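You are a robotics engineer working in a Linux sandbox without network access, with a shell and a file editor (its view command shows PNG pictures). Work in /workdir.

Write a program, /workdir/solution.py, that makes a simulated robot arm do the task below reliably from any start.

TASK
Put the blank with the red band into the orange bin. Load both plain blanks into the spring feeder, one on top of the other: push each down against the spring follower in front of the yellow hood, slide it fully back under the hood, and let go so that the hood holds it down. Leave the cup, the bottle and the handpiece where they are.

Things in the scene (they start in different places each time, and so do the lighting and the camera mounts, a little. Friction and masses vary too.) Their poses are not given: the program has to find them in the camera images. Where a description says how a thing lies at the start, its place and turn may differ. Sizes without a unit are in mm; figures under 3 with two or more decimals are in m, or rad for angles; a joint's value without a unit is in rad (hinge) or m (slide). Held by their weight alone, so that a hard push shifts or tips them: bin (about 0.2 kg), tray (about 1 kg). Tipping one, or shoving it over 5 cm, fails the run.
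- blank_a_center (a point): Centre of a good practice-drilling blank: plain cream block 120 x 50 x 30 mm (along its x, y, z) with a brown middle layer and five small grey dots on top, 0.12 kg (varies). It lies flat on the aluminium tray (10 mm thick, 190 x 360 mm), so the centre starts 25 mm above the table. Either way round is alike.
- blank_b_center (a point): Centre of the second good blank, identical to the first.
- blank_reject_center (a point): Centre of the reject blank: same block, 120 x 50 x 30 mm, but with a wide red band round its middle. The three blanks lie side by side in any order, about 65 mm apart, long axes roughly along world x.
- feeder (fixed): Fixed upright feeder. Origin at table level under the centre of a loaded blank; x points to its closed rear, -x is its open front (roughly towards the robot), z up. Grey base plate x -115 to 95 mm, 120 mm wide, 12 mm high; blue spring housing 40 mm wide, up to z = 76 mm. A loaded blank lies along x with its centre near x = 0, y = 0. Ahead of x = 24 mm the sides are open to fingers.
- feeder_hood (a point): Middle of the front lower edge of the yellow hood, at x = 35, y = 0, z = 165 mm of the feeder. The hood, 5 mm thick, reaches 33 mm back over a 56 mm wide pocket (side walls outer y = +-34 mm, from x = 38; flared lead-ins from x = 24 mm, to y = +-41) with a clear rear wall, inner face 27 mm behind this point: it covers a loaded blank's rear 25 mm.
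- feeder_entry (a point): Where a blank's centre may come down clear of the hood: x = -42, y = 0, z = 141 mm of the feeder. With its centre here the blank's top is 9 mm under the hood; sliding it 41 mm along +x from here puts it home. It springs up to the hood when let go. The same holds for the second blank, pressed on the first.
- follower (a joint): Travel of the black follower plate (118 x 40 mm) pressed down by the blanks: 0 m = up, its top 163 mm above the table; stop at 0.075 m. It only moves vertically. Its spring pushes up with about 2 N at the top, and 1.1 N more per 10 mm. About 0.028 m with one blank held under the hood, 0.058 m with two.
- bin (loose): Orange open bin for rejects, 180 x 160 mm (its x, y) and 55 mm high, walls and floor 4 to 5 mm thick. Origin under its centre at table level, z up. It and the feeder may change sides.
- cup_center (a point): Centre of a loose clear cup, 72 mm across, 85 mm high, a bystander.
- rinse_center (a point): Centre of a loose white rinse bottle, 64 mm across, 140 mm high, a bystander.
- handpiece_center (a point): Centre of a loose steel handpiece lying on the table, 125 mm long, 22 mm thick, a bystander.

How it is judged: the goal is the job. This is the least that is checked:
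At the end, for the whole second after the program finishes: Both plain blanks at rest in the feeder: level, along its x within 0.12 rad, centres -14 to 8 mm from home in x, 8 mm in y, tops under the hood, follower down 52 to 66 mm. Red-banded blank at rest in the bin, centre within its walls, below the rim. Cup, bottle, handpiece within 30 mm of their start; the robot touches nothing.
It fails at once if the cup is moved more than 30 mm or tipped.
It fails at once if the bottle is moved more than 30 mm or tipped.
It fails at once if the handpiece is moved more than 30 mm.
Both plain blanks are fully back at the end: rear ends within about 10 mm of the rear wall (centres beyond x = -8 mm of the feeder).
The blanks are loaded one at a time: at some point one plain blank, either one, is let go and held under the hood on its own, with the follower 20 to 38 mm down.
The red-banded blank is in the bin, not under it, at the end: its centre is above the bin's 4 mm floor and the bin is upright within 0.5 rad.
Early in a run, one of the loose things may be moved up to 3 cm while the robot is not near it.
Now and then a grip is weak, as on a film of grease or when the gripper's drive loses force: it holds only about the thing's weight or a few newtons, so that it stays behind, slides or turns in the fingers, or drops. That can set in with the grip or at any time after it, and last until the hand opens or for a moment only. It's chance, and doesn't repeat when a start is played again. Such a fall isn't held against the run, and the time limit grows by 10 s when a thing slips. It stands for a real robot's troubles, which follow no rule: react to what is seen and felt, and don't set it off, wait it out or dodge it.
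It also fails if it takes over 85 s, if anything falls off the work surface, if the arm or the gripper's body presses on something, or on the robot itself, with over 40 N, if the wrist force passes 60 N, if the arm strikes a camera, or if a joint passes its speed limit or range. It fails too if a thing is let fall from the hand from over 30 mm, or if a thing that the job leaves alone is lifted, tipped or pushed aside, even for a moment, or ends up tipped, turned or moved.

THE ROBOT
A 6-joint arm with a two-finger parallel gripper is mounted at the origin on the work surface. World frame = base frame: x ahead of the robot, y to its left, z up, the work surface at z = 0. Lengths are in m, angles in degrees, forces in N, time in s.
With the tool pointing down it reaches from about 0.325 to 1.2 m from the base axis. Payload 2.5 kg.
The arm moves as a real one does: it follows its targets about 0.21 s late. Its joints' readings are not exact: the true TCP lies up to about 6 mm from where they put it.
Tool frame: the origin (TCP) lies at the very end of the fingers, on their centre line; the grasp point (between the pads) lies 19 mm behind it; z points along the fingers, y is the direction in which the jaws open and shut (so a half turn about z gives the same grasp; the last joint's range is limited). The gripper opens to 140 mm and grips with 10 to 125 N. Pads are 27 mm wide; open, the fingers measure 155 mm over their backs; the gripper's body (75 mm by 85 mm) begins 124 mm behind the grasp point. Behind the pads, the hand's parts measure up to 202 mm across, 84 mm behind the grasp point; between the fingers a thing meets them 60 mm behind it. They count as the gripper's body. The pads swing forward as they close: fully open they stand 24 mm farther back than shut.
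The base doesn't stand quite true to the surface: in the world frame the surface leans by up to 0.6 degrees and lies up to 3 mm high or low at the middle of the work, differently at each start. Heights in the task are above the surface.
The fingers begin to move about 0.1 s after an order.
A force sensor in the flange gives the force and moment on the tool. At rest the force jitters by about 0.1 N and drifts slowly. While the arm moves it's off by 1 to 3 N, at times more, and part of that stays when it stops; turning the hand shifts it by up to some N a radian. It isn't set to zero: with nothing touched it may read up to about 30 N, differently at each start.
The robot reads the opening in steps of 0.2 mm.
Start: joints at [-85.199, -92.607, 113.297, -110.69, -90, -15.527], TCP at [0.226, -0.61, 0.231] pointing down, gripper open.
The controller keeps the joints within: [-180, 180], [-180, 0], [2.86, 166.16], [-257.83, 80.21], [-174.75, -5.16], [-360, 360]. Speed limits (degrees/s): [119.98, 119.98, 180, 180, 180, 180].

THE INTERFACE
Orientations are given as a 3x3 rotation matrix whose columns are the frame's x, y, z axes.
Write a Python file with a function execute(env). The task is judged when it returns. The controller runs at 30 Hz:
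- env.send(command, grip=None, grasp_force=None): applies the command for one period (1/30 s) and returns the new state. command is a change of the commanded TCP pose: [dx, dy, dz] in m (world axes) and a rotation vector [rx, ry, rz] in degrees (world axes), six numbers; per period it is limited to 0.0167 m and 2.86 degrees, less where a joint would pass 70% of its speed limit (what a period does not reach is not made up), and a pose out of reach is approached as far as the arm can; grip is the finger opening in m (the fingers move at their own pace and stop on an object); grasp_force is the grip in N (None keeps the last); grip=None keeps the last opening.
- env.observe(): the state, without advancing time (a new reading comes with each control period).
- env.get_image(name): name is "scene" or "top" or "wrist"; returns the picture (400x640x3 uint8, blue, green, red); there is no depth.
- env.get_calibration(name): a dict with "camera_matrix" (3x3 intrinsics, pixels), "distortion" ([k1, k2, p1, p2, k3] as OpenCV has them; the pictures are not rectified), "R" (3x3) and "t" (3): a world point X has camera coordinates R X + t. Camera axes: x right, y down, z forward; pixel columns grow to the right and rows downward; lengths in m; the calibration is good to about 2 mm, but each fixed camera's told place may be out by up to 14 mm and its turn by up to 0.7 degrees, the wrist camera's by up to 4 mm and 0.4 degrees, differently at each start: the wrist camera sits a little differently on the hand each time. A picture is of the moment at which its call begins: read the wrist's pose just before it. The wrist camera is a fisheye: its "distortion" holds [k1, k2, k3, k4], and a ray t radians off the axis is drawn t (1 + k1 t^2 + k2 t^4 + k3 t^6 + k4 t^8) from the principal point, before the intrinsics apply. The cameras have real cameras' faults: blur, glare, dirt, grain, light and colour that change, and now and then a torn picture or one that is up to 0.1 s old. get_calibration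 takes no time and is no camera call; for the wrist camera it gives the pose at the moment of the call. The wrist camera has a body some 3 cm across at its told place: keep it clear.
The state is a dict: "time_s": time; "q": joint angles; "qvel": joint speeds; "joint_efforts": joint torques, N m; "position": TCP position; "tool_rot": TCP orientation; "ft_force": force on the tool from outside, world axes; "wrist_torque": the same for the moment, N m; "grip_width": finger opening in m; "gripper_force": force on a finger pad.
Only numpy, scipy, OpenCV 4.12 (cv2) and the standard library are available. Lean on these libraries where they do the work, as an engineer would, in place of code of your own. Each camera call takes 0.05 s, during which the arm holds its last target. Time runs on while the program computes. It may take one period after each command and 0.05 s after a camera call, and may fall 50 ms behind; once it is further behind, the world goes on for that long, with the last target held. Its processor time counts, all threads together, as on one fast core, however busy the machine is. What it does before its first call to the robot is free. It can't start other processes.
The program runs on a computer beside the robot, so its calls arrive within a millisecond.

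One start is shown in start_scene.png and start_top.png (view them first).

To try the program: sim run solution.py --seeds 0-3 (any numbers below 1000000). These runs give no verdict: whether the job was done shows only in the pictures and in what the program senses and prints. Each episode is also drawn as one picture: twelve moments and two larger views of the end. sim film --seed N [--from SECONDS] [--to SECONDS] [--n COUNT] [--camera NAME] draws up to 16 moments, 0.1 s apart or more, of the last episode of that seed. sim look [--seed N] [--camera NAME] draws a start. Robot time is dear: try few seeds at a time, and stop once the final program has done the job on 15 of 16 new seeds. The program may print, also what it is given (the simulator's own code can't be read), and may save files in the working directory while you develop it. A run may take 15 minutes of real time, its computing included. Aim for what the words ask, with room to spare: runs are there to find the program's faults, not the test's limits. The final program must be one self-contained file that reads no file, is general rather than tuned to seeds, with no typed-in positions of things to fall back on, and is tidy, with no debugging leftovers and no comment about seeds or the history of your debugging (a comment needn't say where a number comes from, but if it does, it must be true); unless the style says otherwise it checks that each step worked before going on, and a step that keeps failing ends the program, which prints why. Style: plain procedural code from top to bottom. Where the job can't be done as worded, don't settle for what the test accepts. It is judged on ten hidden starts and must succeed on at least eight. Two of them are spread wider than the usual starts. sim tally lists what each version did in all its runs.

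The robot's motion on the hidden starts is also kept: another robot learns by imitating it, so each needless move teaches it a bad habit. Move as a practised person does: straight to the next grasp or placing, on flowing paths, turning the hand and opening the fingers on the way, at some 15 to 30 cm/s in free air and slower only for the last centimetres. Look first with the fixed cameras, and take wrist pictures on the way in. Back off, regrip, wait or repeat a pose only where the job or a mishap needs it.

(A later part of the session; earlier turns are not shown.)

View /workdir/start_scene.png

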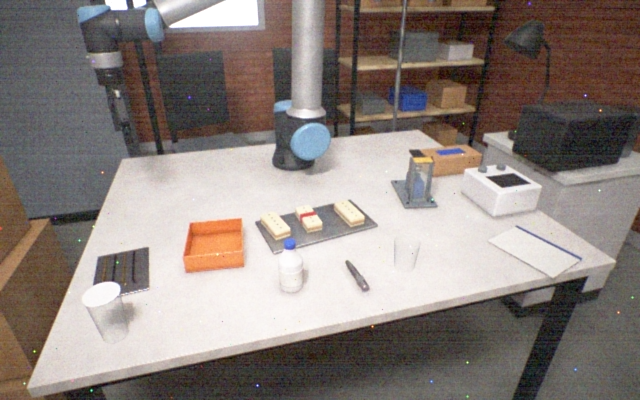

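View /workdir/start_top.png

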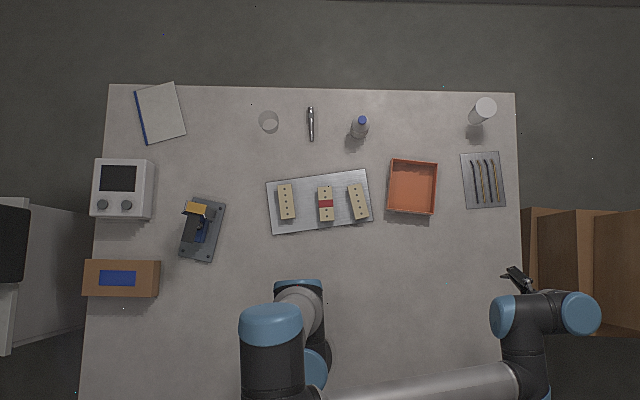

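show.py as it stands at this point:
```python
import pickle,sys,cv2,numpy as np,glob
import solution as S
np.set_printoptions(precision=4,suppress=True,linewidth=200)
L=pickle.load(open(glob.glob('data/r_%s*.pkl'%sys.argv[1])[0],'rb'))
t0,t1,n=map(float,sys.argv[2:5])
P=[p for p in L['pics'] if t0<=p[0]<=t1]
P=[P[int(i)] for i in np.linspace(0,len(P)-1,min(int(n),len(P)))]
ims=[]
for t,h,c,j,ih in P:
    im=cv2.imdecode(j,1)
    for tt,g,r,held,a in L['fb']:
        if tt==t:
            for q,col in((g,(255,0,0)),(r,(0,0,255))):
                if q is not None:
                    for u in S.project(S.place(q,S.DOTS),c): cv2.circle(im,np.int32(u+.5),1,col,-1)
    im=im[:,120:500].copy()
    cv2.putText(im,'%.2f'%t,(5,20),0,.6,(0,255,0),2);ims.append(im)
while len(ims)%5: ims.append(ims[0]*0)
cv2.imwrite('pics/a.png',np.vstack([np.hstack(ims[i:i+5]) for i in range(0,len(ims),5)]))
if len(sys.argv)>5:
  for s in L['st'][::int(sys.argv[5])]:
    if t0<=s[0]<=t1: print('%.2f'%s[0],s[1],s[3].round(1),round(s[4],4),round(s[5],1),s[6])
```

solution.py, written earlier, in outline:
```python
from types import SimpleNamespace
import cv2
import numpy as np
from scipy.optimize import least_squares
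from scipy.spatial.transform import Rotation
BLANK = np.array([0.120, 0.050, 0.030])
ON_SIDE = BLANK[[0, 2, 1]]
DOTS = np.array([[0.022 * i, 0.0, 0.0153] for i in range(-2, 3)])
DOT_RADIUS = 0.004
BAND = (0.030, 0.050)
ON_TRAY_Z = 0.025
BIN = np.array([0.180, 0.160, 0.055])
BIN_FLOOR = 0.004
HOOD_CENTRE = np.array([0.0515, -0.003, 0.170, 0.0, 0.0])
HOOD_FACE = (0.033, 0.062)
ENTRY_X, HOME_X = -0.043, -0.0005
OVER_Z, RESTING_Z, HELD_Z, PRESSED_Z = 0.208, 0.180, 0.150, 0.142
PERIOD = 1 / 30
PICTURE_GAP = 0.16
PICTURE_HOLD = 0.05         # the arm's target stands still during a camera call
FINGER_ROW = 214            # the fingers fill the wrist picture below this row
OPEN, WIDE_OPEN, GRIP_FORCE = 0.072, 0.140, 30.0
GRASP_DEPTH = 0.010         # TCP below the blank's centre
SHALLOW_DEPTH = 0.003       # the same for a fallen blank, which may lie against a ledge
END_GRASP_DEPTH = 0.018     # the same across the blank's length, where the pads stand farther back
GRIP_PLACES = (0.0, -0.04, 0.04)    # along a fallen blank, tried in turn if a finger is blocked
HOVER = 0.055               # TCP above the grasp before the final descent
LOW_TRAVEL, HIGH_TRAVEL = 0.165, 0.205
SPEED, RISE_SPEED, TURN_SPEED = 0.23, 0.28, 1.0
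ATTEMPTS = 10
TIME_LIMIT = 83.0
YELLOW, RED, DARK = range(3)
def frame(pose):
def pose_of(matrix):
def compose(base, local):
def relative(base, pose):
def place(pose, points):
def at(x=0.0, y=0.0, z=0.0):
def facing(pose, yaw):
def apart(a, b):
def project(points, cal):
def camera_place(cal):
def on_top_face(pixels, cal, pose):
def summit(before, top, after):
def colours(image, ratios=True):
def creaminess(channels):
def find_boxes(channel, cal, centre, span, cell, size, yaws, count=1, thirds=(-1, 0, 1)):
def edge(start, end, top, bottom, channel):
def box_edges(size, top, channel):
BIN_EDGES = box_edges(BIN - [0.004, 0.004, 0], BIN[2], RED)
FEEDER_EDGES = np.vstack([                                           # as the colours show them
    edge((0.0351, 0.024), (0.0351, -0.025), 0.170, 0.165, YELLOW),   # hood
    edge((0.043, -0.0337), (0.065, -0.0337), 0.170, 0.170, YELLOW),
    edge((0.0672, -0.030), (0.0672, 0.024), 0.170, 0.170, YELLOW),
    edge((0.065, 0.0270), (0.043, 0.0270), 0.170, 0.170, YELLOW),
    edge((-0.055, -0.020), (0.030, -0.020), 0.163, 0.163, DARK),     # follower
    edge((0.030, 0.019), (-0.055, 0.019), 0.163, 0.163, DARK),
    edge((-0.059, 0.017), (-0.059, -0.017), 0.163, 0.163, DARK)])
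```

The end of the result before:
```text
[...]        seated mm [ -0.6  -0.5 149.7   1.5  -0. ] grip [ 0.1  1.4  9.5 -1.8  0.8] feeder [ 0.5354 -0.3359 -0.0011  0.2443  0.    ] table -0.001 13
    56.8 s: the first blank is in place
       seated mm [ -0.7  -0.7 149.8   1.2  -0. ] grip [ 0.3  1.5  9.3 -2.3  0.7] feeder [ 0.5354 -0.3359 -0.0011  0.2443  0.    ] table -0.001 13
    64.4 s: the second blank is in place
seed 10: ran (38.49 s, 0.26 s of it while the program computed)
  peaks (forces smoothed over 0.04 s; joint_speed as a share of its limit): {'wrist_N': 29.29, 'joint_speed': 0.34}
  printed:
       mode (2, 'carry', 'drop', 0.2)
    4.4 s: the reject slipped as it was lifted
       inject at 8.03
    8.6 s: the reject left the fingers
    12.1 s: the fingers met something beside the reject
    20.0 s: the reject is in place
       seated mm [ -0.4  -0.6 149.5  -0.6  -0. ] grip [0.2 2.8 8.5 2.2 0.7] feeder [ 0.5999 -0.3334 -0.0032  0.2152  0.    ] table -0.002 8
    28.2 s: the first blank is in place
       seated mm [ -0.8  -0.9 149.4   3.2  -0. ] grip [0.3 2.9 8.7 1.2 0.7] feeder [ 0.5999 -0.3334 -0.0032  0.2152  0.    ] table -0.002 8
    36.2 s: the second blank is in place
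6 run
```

```bash
cd /workdir; python3 show.py 16717 14.9 17.9 10; cp pics/a.png pics/c0.png; python3 show.py 16544 21 38 10 ; cp pics/a.png pics/c1.png;python3 - <<'E'
import pickle,glob,cv2,numpy as np
import solution as S
from types import SimpleNamespace as NS
np.set_printoptions(precision=3,suppress=True,linewidth=200)
cv2.imwrite('pics/a.png',np.vstack([cv2.imread('pics/c%d.png'%i) for i in range(2)]))
L=pickle.load(open(glob.glob('data/r_16717*')[0],'rb'));P={p[0]:p for p in L['pics']}
for t,g,r,held,a in L['fb']:
    if 15<t<16.2 or t>24.9:
        _,h,c,j,ih=P[t];pic=NS(hand=h,cal=c,image=cv2.imdecode(j,1));px=S.find_dots(pic,g,.04)
        print(round(t,2),h,g,r,px[abs(px[:,0]-283)<10].round(1).tolist(),[S.end_contrast(pic,S.compose(r,S.at(x))) for x in (0,-.022)])
L=pickle.load(open(glob.glob('data/r_16544*')[0],'rb'))
for s in L['st'][-330::10]: print(round(s[0],2),s[1],s[2],s[3],s[4])
E
sim film --seed 2 --from 30 --to 38.2 --n 8
```

View /workdir/pics/a.png

```text
15.12 [ 0.496  0.293  0.13   0.13  -0.   ] [0.497 0.294 0.139 0.128 0.   ] [0.511 0.295 0.149 0.133 0.   ] [[280.0, 229.5], [281.4, 272.7], [278.9, 183.8], [282.9, 312.4]] [np.float64(0.19671664362664884), np.float64(0.008991562159567756)]
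15.37 [ 0.5    0.294  0.13   0.13  -0.   ] [ 0.511  0.296  0.147  0.128 -0.   ] [ 0.511  0.296  0.148  0.132 -0.   ] [[280.0, 236.0], [281.4, 278.4], [278.9, 190.8], [282.8, 317.5], [283.4, 351.8]] [np.float64(0.1634712409898796), np.float64(0.054715253863681035)]
15.55 [ 0.497  0.294  0.13   0.13  -0.   ] [ 0.511  0.296  0.148  0.132 -0.   ] [ 0.511  0.296  0.148  0.132 -0.   ] [[279.9, 231.5], [281.2, 274.2], [278.8, 186.1], [282.7, 313.8], [283.7, 348.8]] [np.float64(0.15), np.float64(0.06908001830243471)]
15.73 [ 0.501  0.294  0.133  0.131 -0.   ] [0.511 0.296 0.148 0.132 0.   ] [0.511 0.295 0.149 0.133 0.   ] [[280.8, 237.6], [282.1, 279.4], [279.6, 192.8], [283.4, 318.1], [283.8, 351.7]] [np.float64(0.17027029388706225), np.float64(0.08491535281115858)]
15.92 [ 0.507  0.295  0.136  0.132 -0.   ] [0.511 0.296 0.149 0.132 0.   ] [0.511 0.295 0.149 0.134 0.   ] [[281.7, 247.3], [282.9, 287.8], [280.4, 204.1], [284.3, 324.9]] [np.float64(0.1608788719231132), np.float64(0.031145973526907955)]
25.18 [ 0.504  0.294  0.135  0.129 -0.001] [ 0.504  0.295  0.147  0.128 -0.   ] [ 0.506  0.295  0.152  0.128 -0.   ] [[281.4, 252.8], [280.3, 209.3], [282.7, 293.7], [284.0, 331.6], [282.6, 186.5]] [np.float64(0.3), np.float64(0.02452554216980074)]
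26.72 [ 0.442 -0.162  0.041  1.426 -0.   ] [ 0.442 -0.162  0.037  1.426  0.   ] [ -3.327  -3.447 -17.499] 0.07192
27.15 [ 0.442 -0.162  0.033  1.426 -0.   ] [ 0.442 -0.162  0.03   1.427  0.   ] [ -3.023  -2.801 -18.039] 0.07192
27.63 [ 0.442 -0.162  0.026  1.428 -0.   ] [ 0.442 -0.162  0.024  1.428  0.   ] [ -3.112  -2.821 -17.502] 0.07192
28.07 [ 0.442 -0.162  0.022  1.428 -0.   ] [ 0.442 -0.162  0.02   1.428  0.   ] [ -2.565  -2.306 -17.575] 0.07192
28.45 [ 0.442 -0.163  0.019  1.428  0.001] [ 0.442 -0.162  0.019  1.428  0.   ] [-5.869  1.375  4.26 ] 0.048608000000000005
28.78 [ 0.441 -0.162  0.042  1.428 -0.001] [ 0.442 -0.162  0.088  1.428  0.   ] [ -2.271  -2.32  -20.066] 0.048608000000000005
29.12 [ 0.443 -0.159  0.123  1.399  0.   ] [ 0.443 -0.145  0.162  1.316  0.   ] [ -2.833  -2.896 -19.137] 0.048608000000000005
29.45 [ 0.446 -0.128  0.162  1.202  0.   ] [ 0.448 -0.1    0.165  1.016  0.   ] [ -1.917  -3.252 -18.806] 0.048608000000000005
29.78 [ 0.451 -0.075  0.165  0.855  0.   ] [ 0.455 -0.038  0.165  0.612  0.   ] [ -2.527  -1.901 -19.373] 0.048608000000000005
30.12 [ 0.458 -0.012  0.165  0.439  0.   ] [0.462 0.026 0.165 0.189 0.   ] [ -1.336  -3.298 -18.916] 0.048608000000000005
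30.45 [0.465 0.049 0.165 0.038 0.001] [ 0.468  0.08   0.162 -0.169  0.   ] [ -1.159  -3.316 -19.847] 0.048608000000000005
30.78 [ 0.47   0.095  0.143 -0.265  0.   ] [ 0.471  0.112  0.109 -0.379  0.   ] [ -1.052  -2.795 -18.676] 0.048608000000000005
31.12 [ 0.472  0.114  0.085 -0.39   0.001] [ 0.471  0.116  0.058 -0.402  0.   ] [ -0.128  -3.599 -19.522] 0.048608000000000005
31.45 [ 0.471  0.116  0.047 -0.402  0.001] [ 0.471  0.116  0.031 -0.402  0.   ] [  0.128  -3.315 -19.362] 0.048608000000000005
31.78 [ 0.471  0.116  0.027 -0.402  0.001] [ 0.471  0.116  0.024 -0.402  0.   ] [ -0.427  -3.096 -19.243] 0.048608000000000005
32.17 [ 0.471  0.116  0.026 -0.402  0.001] [ 0.471  0.116  0.043 -0.402  0.   ] [ -0.754  -2.603 -18.959] 0.07192
32.5 [ 0.472  0.116  0.075 -0.402  0.001] [ 0.471  0.116  0.124 -0.402  0.   ] [ -0.535  -3.669 -18.017] 0.139872
32.83 [ 0.472  0.116  0.147 -0.388 -0.008] [ 0.472  0.116  0.161 -0.322 -0.04 ] [ -0.974  -2.844 -15.722] 0.139872
33.17 [ 0.472  0.117  0.155 -0.209 -0.098] [ 0.472  0.119  0.147 -0.021 -0.193] [ -0.594  -2.288 -17.331] 0.139872
33.5 [ 0.473  0.12   0.138  0.139 -0.272] [ 0.473  0.122  0.127  0.379 -0.394] [ -1.704  -1.993 -15.856] 0.139872
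33.83 [ 0.472  0.123  0.117  0.538 -0.465] [ 0.474  0.125  0.108  0.78  -0.596] [ -3.541  -2.44  -16.423] 0.139872
34.17 [ 0.473  0.126  0.098  0.921 -0.656] [ 0.475  0.127  0.093  1.092 -0.753] [ -3.12   -3.035 -16.796] 0.139872
34.5 [ 0.475  0.127  0.089  1.122 -0.767] [ 0.475  0.127  0.078  1.155 -0.785] [ -3.006  -3.262 -16.713] 0.139872
34.83 [ 0.475  0.127  0.062  1.149 -0.782] [ 0.475  0.127  0.037  1.155 -0.785] [ -2.779  -3.009 -16.249] 0.139872
35.17 [ 0.475  0.127  0.023  1.15  -0.783] [ 0.475  0.127  0.01   1.155 -0.785] [ -3.375  -2.677 -17.575] 0.139872
35.5 [ 0.475  0.127  0.011  1.15  -0.783] [ 0.475  0.127  0.01   1.155 -0.785] [ -2.959  -2.859 -17.064] 0.139872
35.83 [ 0.475  0.127  0.012  1.15  -0.783] [ 0.475  0.127  0.025  1.155 -0.785] [ -2.517  -2.372 -19.032] 0.11854400000000001
36.17 [ 0.475  0.127  0.035  1.15  -0.743] [ 0.474  0.125  0.04   1.155 -0.644] [ -3.151  -2.588 -18.614] 0.118296
36.5 [ 0.471  0.124  0.037  1.152 -0.506] [ 0.472  0.12   0.04   1.155 -0.299] [ -3.114  -3.048 -19.51 ] 0.118296
36.83 [ 0.467  0.117  0.036  1.151 -0.121] [0.469 0.114 0.04  1.155 0.13 ] [ -1.9    -1.899 -19.288] 0.118296
37.17 [0.465 0.11  0.037 1.149 0.298] [0.467 0.108 0.04  1.155 0.523] [ -2.243  -1.714 -19.827] 0.118296
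37.5 [0.464 0.106 0.039 1.15  0.635] [0.465 0.105 0.039 1.155 0.761] [ -2.321  -2.189 -20.274] 0.118296
37.83 [0.465 0.104 0.034 1.151 0.775] [0.465 0.104 0.026 1.155 0.785] [ -1.904  -2.091 -19.834] 0.118296
picture: /workdir/pics/part_1_2.png
```

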